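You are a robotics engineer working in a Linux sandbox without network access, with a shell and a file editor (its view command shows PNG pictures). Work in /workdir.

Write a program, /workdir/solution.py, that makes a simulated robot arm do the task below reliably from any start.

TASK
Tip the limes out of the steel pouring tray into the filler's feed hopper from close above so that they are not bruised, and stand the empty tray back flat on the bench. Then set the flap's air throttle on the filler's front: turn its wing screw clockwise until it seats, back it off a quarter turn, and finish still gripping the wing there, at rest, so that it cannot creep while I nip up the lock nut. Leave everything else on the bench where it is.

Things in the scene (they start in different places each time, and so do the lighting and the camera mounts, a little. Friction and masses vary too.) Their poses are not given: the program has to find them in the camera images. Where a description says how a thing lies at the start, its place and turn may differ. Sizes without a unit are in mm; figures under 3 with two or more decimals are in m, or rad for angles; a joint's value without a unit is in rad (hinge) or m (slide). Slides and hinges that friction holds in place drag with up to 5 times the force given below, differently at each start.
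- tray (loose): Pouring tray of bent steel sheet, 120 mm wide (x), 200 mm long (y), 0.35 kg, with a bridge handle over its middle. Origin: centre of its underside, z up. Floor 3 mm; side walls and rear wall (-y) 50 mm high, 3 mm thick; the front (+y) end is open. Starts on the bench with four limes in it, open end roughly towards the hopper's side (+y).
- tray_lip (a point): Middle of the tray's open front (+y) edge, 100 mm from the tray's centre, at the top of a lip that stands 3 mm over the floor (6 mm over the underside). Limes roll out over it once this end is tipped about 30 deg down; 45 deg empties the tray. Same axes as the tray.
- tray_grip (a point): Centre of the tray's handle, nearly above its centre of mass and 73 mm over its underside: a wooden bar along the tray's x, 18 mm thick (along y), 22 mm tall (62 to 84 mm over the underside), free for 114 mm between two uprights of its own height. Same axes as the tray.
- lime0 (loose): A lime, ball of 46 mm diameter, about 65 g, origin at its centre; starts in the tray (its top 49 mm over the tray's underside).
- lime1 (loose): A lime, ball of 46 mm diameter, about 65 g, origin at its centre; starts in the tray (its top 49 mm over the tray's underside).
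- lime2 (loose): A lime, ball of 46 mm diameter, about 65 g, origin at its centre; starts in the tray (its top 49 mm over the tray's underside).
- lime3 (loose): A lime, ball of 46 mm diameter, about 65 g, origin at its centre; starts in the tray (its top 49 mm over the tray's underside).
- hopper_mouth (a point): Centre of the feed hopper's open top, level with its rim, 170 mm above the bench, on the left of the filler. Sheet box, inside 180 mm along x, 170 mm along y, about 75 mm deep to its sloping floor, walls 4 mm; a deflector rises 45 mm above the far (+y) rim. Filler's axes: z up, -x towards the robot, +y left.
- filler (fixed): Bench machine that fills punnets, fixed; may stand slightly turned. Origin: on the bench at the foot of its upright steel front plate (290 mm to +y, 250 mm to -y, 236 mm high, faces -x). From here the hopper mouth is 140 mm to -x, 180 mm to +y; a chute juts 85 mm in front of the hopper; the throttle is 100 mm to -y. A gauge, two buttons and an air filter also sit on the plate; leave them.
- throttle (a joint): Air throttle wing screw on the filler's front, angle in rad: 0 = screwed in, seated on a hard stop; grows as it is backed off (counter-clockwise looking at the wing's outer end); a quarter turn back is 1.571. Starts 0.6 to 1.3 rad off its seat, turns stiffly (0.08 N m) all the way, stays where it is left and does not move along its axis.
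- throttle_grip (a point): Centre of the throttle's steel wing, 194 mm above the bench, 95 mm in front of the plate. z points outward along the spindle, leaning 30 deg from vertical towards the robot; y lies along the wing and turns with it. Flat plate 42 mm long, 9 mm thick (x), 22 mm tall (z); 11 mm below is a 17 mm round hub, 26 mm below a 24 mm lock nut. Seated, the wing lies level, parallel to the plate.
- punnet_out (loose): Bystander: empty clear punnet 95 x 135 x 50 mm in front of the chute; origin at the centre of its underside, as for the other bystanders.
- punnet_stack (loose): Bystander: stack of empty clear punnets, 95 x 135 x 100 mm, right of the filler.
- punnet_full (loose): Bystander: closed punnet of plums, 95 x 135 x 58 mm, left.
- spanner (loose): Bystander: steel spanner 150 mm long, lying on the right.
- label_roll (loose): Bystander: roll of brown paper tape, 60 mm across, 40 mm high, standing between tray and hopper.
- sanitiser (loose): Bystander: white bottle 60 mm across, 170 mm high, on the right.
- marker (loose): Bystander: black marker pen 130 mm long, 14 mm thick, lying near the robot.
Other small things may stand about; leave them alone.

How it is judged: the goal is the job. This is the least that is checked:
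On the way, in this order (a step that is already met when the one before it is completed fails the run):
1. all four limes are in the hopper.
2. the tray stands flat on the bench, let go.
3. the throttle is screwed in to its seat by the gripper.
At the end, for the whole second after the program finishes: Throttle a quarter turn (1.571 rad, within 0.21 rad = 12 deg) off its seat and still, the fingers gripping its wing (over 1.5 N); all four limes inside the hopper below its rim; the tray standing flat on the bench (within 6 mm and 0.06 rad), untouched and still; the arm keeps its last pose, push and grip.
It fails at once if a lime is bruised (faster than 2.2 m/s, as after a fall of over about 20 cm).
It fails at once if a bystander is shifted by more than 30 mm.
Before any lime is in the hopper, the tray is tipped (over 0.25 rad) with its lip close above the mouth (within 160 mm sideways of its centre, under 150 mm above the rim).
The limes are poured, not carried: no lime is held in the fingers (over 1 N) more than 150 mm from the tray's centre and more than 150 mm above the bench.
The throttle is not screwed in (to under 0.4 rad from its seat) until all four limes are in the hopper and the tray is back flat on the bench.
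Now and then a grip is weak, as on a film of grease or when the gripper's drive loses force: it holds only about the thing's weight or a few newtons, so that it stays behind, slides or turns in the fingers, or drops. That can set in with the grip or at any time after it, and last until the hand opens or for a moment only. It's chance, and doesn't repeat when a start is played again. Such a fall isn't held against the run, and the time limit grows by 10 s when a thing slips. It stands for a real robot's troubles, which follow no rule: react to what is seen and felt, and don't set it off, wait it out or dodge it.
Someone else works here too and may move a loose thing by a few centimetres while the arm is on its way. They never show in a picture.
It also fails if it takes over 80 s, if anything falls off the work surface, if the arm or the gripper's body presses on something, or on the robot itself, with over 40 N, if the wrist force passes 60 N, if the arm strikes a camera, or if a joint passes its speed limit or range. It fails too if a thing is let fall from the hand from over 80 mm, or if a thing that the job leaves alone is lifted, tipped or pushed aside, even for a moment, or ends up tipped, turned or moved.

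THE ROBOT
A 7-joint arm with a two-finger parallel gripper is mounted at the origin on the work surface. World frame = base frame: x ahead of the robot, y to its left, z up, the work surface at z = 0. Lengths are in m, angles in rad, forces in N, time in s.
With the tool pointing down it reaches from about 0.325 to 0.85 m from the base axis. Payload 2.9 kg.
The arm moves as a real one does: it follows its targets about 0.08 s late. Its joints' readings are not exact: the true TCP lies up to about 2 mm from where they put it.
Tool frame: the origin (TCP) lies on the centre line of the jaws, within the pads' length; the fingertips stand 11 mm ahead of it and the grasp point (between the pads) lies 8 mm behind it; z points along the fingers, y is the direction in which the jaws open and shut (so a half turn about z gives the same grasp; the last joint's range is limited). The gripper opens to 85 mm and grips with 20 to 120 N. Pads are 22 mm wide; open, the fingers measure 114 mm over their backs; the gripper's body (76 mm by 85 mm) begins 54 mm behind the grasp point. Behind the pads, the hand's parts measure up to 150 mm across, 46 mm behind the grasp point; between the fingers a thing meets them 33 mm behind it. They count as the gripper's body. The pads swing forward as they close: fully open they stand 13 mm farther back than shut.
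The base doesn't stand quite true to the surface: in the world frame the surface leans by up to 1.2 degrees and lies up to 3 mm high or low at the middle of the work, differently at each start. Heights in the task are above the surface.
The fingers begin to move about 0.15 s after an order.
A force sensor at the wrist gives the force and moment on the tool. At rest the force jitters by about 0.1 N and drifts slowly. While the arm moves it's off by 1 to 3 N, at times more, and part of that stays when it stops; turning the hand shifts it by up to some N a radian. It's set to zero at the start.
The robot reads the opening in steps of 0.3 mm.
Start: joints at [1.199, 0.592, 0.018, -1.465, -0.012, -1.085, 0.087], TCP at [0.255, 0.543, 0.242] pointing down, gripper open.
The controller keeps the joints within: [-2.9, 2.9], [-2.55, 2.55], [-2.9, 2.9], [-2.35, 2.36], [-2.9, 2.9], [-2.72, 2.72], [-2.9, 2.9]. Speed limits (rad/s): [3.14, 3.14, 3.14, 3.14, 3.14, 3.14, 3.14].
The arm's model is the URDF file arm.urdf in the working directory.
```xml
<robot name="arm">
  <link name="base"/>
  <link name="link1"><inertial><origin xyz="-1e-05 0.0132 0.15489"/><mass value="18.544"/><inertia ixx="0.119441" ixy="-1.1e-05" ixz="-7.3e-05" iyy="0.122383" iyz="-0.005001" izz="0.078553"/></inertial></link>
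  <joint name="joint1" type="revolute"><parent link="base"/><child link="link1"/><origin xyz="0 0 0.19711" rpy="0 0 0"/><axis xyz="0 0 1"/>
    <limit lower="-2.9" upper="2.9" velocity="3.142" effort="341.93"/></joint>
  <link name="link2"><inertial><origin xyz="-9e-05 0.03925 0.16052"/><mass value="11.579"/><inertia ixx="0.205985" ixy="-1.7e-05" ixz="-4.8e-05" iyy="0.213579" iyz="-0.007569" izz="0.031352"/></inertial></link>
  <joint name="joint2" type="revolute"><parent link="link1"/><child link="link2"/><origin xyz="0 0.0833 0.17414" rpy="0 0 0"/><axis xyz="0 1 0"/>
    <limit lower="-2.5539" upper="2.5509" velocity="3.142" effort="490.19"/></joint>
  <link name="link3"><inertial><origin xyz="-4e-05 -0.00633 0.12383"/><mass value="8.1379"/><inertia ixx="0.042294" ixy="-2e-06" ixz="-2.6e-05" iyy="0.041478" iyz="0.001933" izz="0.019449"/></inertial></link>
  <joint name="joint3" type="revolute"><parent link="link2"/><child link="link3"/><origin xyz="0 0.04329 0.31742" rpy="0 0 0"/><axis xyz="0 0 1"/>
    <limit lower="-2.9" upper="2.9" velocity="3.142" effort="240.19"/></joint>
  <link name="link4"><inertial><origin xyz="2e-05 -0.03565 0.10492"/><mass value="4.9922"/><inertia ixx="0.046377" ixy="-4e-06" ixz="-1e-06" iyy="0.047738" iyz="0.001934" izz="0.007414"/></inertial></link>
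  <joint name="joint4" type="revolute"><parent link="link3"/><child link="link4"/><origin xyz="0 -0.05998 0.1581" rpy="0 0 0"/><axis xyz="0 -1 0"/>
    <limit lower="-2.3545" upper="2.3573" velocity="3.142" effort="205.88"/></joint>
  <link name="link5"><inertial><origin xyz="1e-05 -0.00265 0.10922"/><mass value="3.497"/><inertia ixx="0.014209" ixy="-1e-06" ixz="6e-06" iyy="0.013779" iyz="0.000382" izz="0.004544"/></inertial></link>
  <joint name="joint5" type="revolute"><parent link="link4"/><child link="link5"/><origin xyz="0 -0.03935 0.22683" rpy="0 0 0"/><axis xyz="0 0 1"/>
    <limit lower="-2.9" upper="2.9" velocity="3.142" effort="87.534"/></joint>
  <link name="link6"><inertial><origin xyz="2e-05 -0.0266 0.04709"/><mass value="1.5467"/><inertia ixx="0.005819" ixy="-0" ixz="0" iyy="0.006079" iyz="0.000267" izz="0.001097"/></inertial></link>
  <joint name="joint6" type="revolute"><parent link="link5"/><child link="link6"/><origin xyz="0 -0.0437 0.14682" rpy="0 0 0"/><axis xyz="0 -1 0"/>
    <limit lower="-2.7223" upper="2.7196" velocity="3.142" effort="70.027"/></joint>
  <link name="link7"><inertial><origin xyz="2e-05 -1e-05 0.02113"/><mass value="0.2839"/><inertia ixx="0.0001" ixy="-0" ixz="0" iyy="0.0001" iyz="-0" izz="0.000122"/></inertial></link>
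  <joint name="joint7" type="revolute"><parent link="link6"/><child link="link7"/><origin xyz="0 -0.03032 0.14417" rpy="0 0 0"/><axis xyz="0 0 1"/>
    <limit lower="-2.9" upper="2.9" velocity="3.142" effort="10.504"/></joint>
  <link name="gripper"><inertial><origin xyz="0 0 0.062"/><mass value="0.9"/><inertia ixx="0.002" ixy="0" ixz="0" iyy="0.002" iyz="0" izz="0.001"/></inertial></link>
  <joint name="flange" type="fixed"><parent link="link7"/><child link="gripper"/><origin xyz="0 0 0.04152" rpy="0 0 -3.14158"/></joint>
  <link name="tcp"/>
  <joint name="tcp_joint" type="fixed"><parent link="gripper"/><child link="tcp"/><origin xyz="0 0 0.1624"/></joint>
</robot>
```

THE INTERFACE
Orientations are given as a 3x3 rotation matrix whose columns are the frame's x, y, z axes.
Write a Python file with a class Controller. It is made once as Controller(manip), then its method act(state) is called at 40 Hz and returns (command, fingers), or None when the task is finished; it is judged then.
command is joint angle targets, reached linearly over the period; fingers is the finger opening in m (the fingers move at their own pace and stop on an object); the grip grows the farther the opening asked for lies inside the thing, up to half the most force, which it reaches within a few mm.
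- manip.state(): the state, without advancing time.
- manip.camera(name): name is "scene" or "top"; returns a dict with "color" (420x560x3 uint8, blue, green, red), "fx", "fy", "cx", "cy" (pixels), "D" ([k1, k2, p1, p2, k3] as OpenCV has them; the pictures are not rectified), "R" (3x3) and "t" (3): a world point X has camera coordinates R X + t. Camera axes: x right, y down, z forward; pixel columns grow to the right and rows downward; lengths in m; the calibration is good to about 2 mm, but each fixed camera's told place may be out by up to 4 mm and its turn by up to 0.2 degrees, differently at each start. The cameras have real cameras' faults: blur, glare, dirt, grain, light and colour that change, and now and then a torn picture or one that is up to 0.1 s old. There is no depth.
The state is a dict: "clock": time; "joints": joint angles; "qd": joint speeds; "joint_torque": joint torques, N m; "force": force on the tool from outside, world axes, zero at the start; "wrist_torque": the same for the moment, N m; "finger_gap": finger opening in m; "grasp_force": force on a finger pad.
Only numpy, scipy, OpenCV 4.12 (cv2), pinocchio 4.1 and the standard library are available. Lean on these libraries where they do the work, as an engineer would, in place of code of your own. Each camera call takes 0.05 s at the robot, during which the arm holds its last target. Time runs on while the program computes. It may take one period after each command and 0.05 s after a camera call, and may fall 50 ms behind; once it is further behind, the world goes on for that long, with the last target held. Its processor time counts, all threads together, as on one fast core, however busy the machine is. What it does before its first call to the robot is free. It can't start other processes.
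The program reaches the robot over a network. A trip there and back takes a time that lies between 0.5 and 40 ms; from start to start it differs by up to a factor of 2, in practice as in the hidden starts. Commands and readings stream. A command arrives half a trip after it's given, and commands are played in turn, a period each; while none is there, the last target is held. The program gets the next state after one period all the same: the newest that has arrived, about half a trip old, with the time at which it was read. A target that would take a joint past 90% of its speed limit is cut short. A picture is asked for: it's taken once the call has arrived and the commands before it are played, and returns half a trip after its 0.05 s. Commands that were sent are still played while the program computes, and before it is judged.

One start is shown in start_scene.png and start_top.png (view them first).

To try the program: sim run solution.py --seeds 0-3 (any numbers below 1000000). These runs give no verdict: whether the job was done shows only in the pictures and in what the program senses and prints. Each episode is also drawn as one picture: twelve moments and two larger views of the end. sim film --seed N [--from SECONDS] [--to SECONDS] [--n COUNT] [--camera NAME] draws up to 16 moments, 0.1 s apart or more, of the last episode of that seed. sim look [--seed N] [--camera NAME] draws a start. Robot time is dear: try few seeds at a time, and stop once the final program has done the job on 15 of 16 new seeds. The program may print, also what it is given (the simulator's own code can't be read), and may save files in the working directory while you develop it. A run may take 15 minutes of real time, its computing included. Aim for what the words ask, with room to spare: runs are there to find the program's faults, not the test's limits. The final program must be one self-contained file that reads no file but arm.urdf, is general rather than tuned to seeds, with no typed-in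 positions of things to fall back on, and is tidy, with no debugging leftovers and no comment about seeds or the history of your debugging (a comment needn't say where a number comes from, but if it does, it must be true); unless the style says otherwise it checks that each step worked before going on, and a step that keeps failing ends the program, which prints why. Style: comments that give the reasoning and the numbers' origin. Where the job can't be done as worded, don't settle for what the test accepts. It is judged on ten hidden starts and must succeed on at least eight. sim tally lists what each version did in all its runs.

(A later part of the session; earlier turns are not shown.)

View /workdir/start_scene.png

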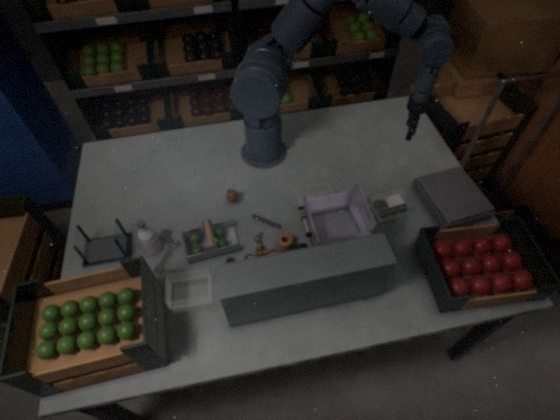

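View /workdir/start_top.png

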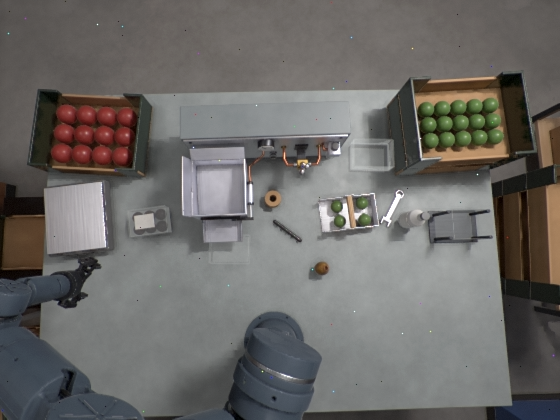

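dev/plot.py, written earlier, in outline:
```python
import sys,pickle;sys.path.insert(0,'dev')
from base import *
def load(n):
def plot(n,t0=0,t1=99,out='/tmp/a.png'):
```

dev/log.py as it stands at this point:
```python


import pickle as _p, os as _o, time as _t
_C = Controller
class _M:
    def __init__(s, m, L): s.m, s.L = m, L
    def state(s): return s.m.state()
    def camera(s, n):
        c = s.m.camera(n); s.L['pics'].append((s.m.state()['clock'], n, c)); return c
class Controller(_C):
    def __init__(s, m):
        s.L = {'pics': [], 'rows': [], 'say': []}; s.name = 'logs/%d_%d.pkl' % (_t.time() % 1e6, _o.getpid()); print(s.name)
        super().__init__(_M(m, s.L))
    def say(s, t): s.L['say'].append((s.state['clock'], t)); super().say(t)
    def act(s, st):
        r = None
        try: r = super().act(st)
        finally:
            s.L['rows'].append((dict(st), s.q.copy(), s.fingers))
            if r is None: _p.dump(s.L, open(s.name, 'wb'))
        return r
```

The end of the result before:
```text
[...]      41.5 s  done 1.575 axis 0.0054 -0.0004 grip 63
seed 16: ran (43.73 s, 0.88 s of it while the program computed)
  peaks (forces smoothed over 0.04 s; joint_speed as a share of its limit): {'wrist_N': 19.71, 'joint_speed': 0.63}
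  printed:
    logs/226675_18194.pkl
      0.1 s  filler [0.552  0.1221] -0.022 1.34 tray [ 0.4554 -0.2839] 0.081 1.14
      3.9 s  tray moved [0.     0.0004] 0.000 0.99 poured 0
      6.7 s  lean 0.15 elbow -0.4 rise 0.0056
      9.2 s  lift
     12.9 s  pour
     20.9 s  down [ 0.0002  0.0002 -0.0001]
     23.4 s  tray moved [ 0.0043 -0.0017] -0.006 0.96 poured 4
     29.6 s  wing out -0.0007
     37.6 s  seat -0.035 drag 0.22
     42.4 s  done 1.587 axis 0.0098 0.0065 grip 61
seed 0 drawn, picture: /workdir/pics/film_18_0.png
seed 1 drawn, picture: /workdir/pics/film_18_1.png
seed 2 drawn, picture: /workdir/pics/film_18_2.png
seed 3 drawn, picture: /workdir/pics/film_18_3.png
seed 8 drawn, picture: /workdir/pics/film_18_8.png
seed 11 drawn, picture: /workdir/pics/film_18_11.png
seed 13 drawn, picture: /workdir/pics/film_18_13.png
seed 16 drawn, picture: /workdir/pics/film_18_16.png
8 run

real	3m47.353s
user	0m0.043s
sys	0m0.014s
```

```bash
cd /workdir; cat > dev/a3.py <<'E'
from plot import *
ims=[]
for n in sys.argv[1:]:
    L=pickle.load(open('logs/'+n+'.pkl','rb'));G=[];last=-9
    for t,c,p in L['pics']:
        if c!='top': continue
        if t-last>.3: G.append([])
        G[-1].append(p);last=t
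    row=[cv2.resize(np.median([p['color'] for p in g],axis=0).astype(np.uint8)[110:310,130:430],None,fx=2.1,fy=2.1,interpolation=cv2.INTER_CUBIC) for g in G[:3]]
    while len(row)<3: row.append(row[0]*0)
    ims.append(np.hstack(row))
cv2.imwrite('/tmp/b.png',np.vstack(ims))
E
python3 dev/plot.py logs/226535_11596.pkl 6 24; python3 dev/a3.py 226535_11593 226535_11596 226611_15007 226616_15411 226535_11598
```

View /tmp/b.png

View /tmp/a.png

```text
Traceback (most recent call last):
  File "/workdir/dev/plot.py", line 28, in <module>
    if __name__=='__main__': plot(sys.argv[1],*map(float,sys.argv[2:4]));pics(sys.argv[1])
                             ~~~~^^^^^^^^^^^^^^^^^^^^^^^^^^^^^^^^^^^^^^^
  File "/workdir/dev/plot.py", line 9, in plot
    L,D=load(n);t=D['clock'];m=(t>=t0)&(t<=t1);t=t[m];R=D['A'][:,:3,:3]
        ~~~~^^^
  File "/workdir/dev/plot.py", line 5, in load
    L=pickle.load(open(n,'rb'));R=L['rows'];g=lambda k:np.array([r[0][k] for r in R])
ModuleNotFoundError: No module named 'program'
Traceback (most recent call last):
  File "/workdir/dev/a3.py", line 4, in <module>
    L=pickle.load(open('logs/'+n+'.pkl','rb'));G=[];last=-9
                  ~~~~^^^^^^^^^^^^^^^^^^^^^^^
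FileNotFoundError: [Errno 2] No such file or directory: 'logs/226535_11593.pkl'
```

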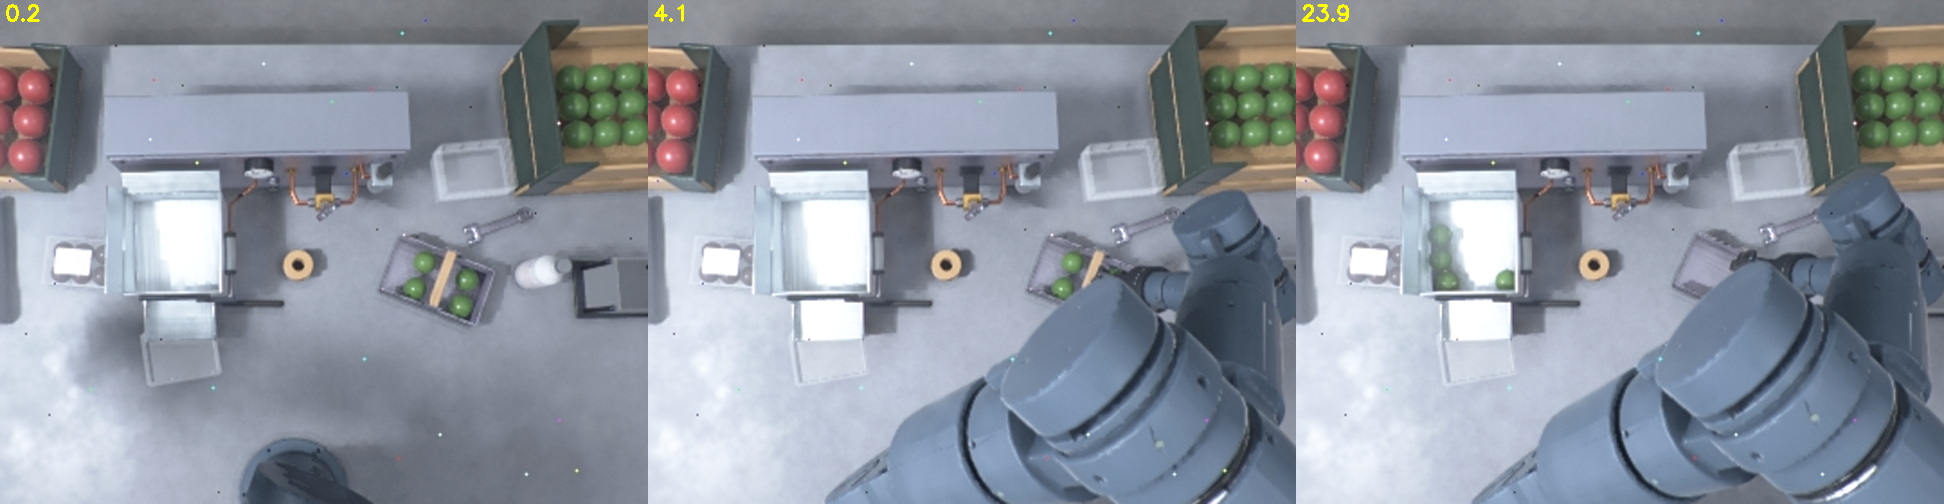

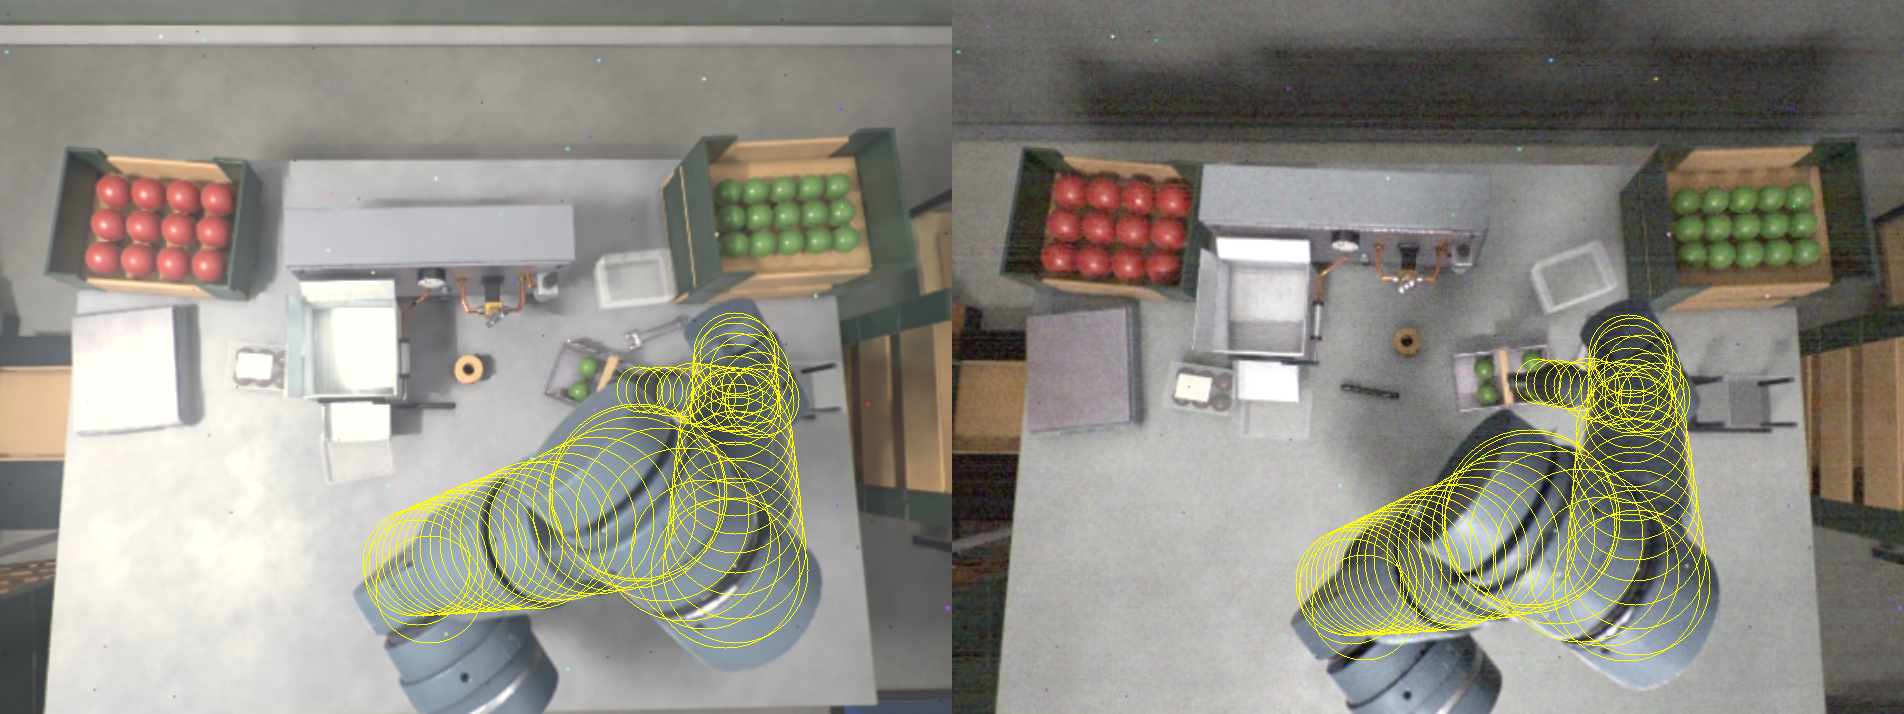

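```bash
cd /workdir; printf 'class Setback(Exception): pass\n' > dev/program.py; sed -i "s/(s.state\['clock'\], t)/(s.state['clock'], str(t))/; s/if r is None: _p.dump/if r is None or (st['clock']>77 and not s.L.get('x')): s.L['x']=1; _p.dump/" dev/log.py
python3 dev/plot.py logs/226535_11596.pkl 6 24; python3 dev/a3.py 226535_11596 226611_15007 226616_15411 226535_11598 226619_15678
```

View /tmp/b.png

View /tmp/a.png

View /workdir/pics/film_18_0.png

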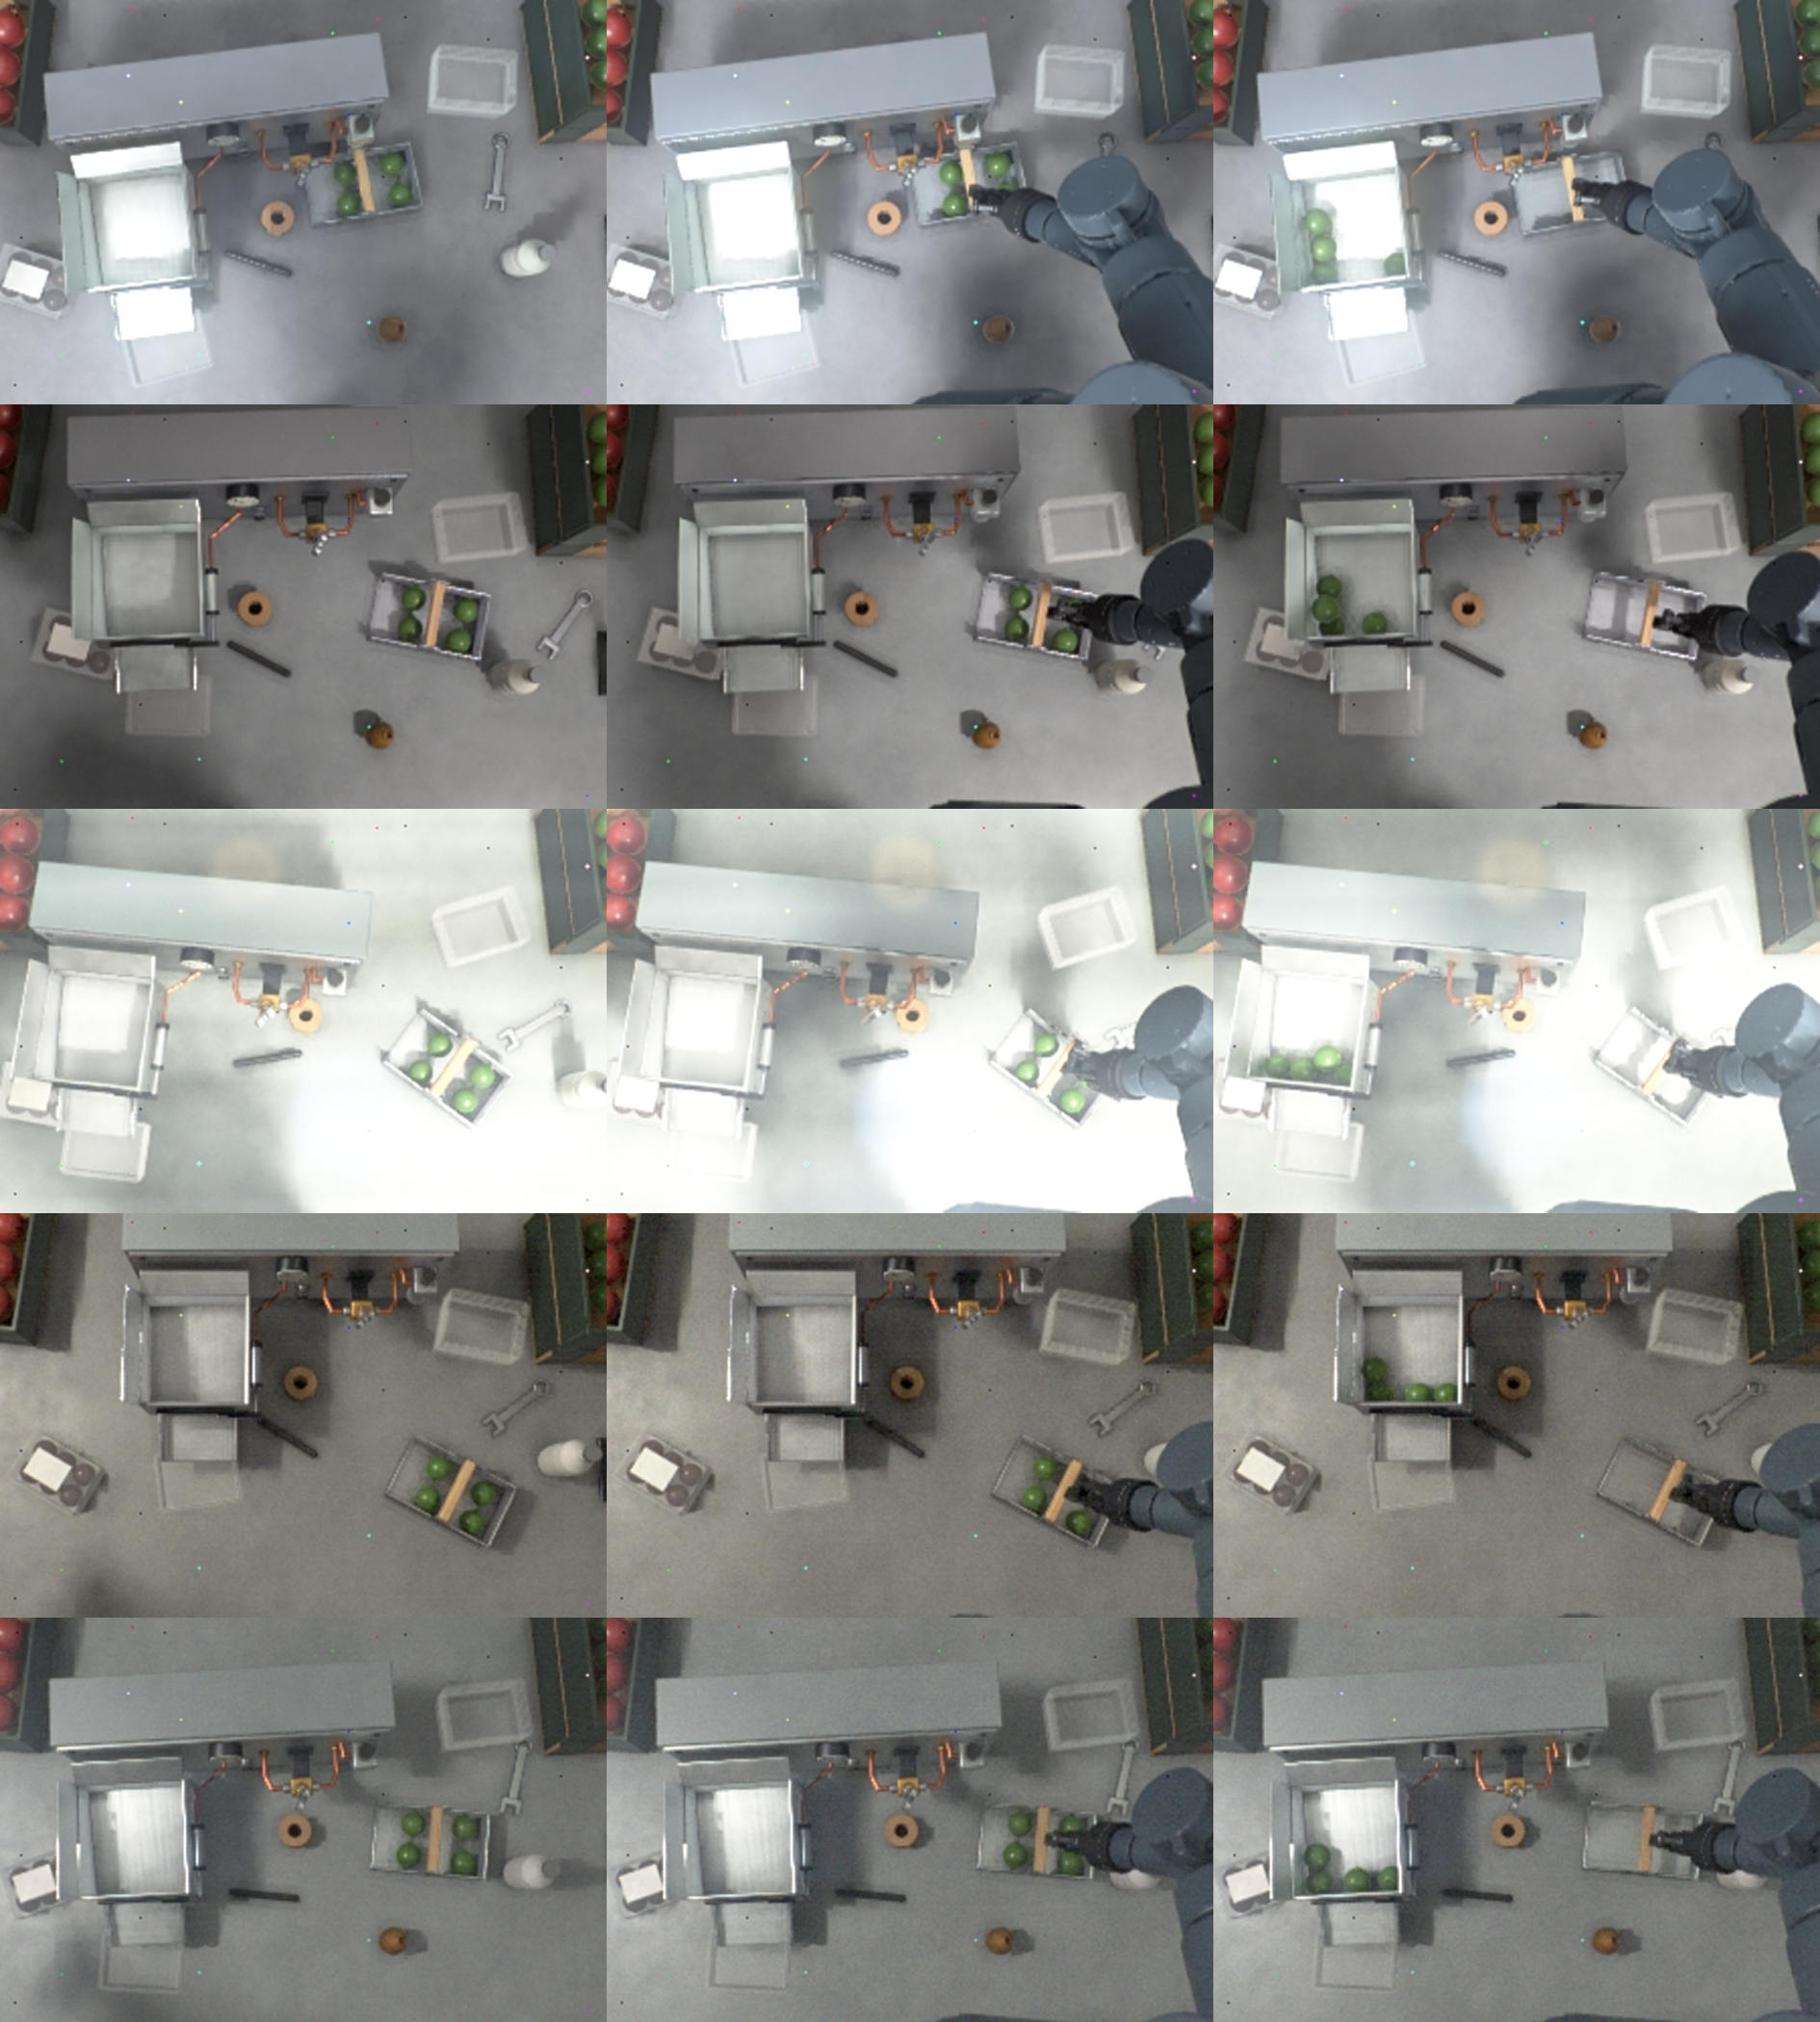

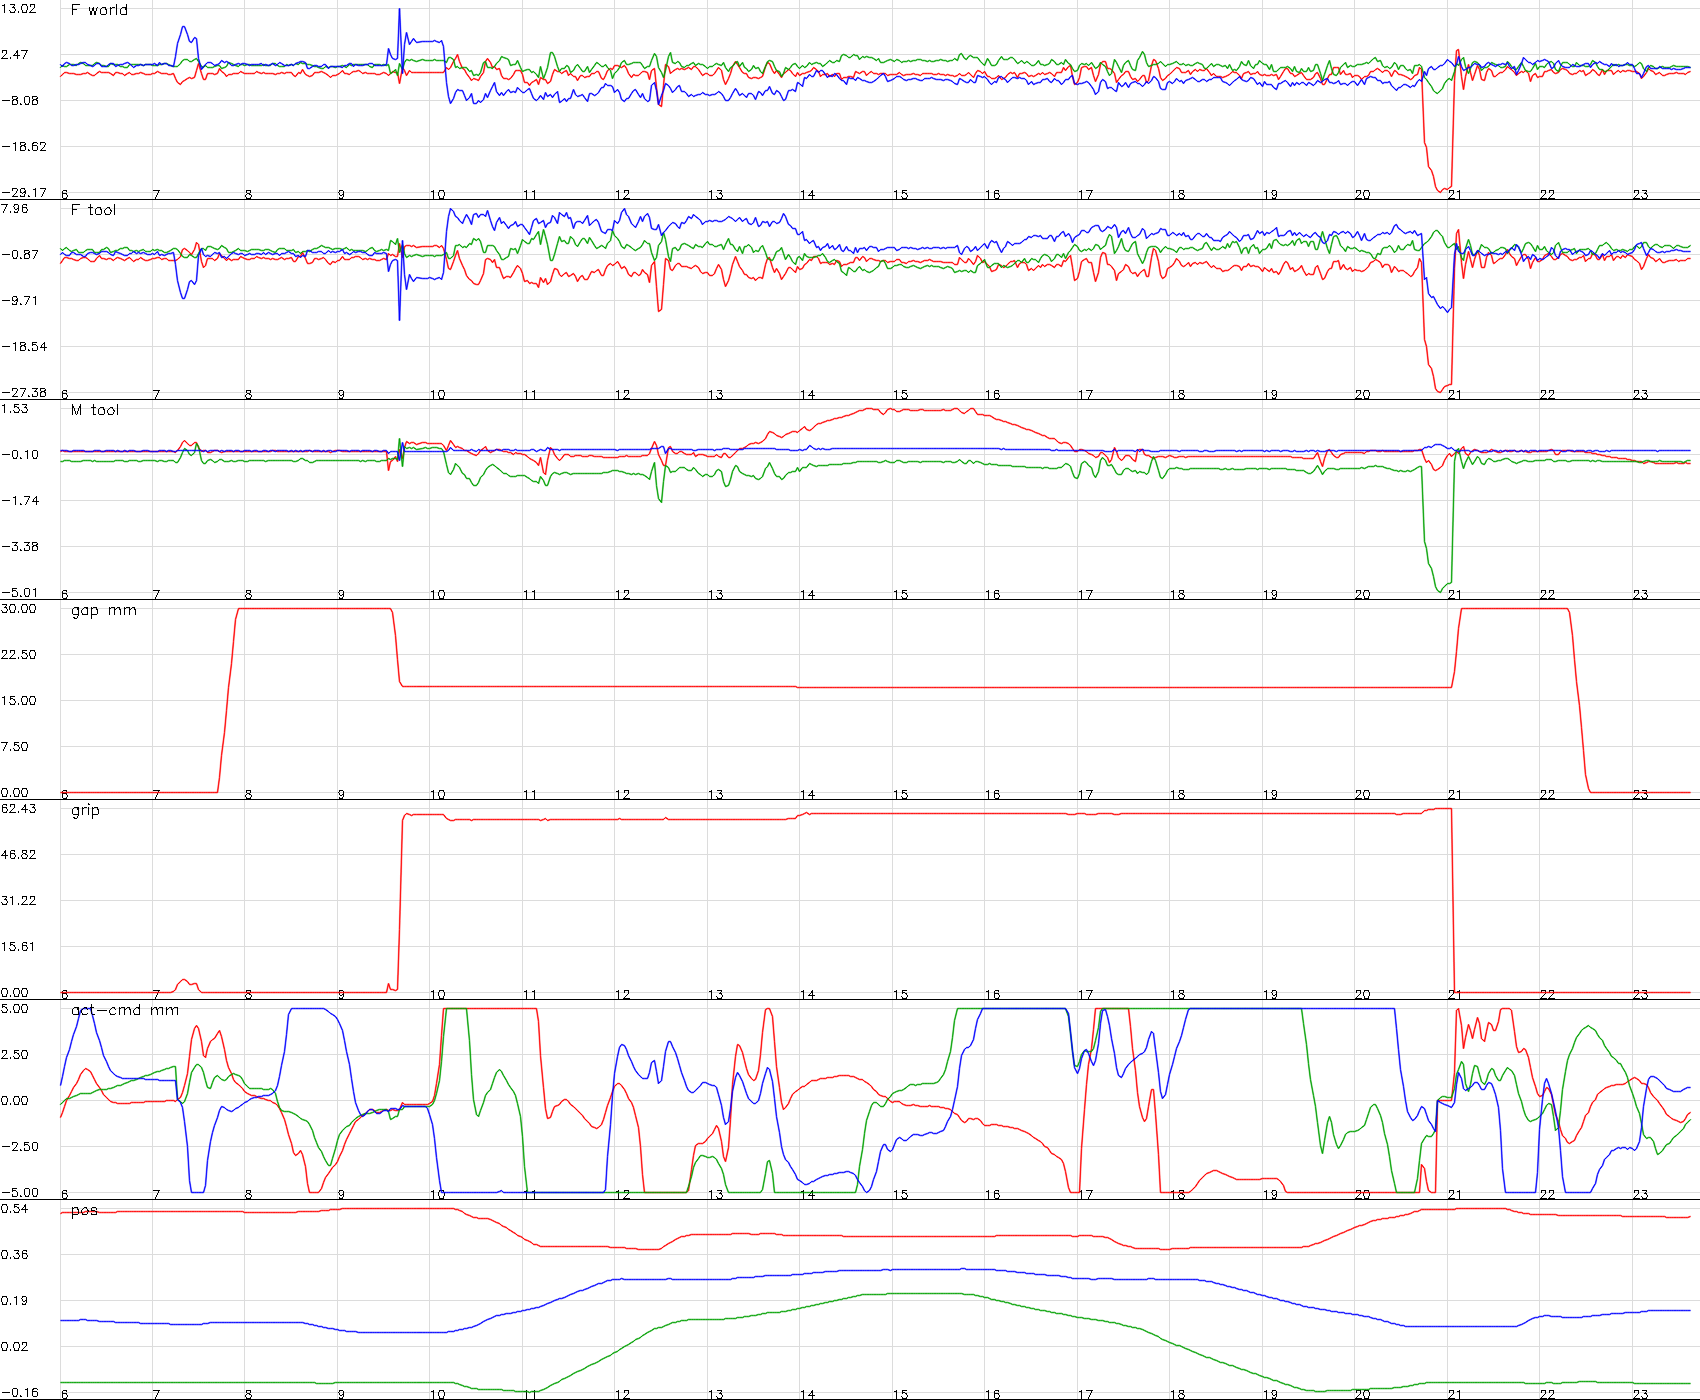

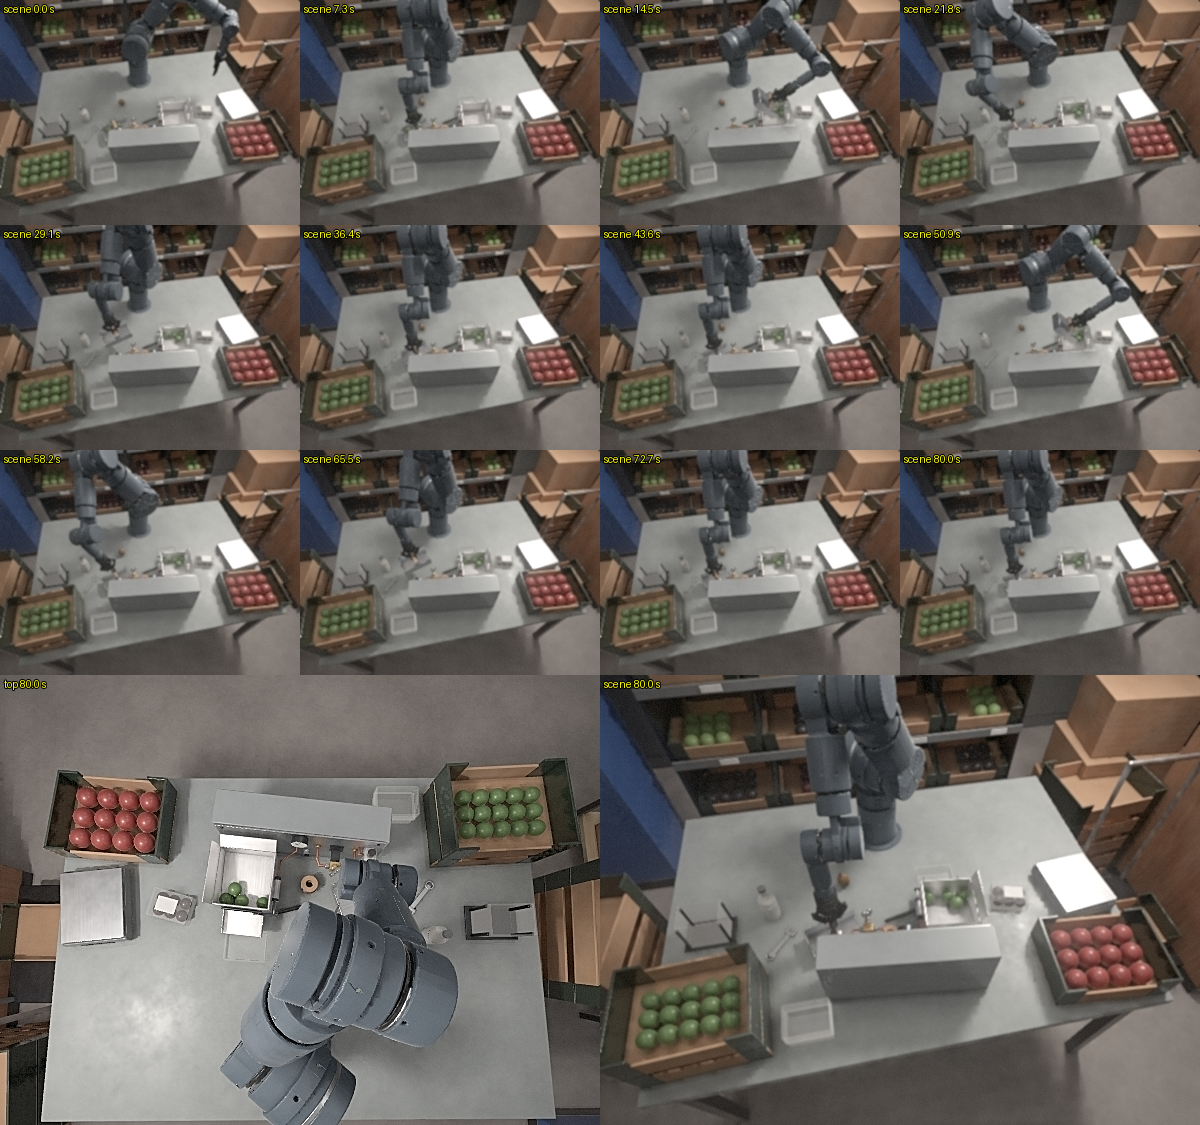

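```bash
cd /workdir; cat > dev/a4.py <<'E'
from plot import *
import glob
def groups(n):
    L=pickle.load(open(n,'rb'));G=[];last=-9
    for t,c,p in L['pics']:
        if c!='top': continue
        if t-last>.3: G.append([])
        G[-1].append(p);last=t
    return G
if __name__=='__main__':
  ims=[];prof=[]
  for n in sorted(glob.glob('logs/2265*.pkl')+glob.glob('logs/2266*.pkl')):
    G=groups(n);t0,_=TRAY.find(View(G[0]),shift(.5,-.15),(.25,.35),.9,.1);row=[]
    for g in G[:3]:
        v=View(g);X,Y=np.meshgrid(np.arange(.1,-.1,-.0008),np.arange(.14,-.14,-.0008),indexing='ij')
        uv=v.pixels(apply(t0,np.stack([X,Y,X*0+.08],-1))).astype(np.float32)
        im=np.clip(cv2.remap(v.image*110/np.median(v.image),uv,None,cv2.INTER_CUBIC),0,255).astype(np.uint8)
        w=cv2.remap(v.maps(.8)[...,2],uv,None,cv2.INTER_CUBIC)
        im[[50,200],::5]=(0,0,255);row+=[im]
        if len(row)==1: prof.append(w)
    row.append(cv2.cvtColor(np.clip(w*255,0,255).astype(np.uint8),8));ims.append(np.hstack(row))
  cv2.imwrite('/tmp/a.png',np.vstack(ims))
  np.set_printoptions(precision=2,suppress=True,linewidth=200)
  w=np.mean(prof,0);print(np.c_[X[::5,0]*1e3,w[::5,168:183].mean(1)].T);print(np.c_[Y[0,140:210:3]*1e3,w[80:170,140:210:3].mean(0)].T)
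E
python3 dev/a4.py
```

View /tmp/a.png

```text
[[100.    96.    92.    88.    84.    80.    76.    72.    68.    64.    60.    56.    52.    48.    44.    40.    36.    32.    28.    24.    20.    16.    12.     8.     4.     0.    -4.    -8.
  -12.   -16.   -20.   -24.   -28.   -32.   -36.   -40.   -44.   -48.   -52.   -56.   -60.   -64.   -68.   -72.   -76.   -80.   -84.   -88.   -92.   -96.  ]
 [  0.03   0.03   0.03   0.02   0.01   0.01   0.01   0.03   0.08   0.15   0.26   0.44   0.57   0.63   0.65   0.65   0.65   0.65   0.65   0.65   0.65   0.65   0.64   0.64   0.65   0.65   0.65   0.65
    0.65   0.65   0.65   0.65   0.65   0.65   0.65   0.65   0.64   0.62   0.56   0.45   0.29   0.11   0.01   0.     0.     0.     0.01   0.01   0.     0.01]]
[[ 28.    25.6   23.2   20.8   18.4   16.    13.6   11.2    8.8    6.4    4.     1.6   -0.8   -3.2   -5.6   -8.   -10.4  -12.8  -15.2  -17.6  -20.   -22.4  -24.8  -27.2 ]
 [  0.     0.01   0.01   0.01   0.05   0.15   0.3    0.45   0.57   0.63   0.65   0.66   0.66   0.64   0.6    0.54   0.43   0.29   0.15   0.06   0.03   0.02   0.02   0.01]]
```

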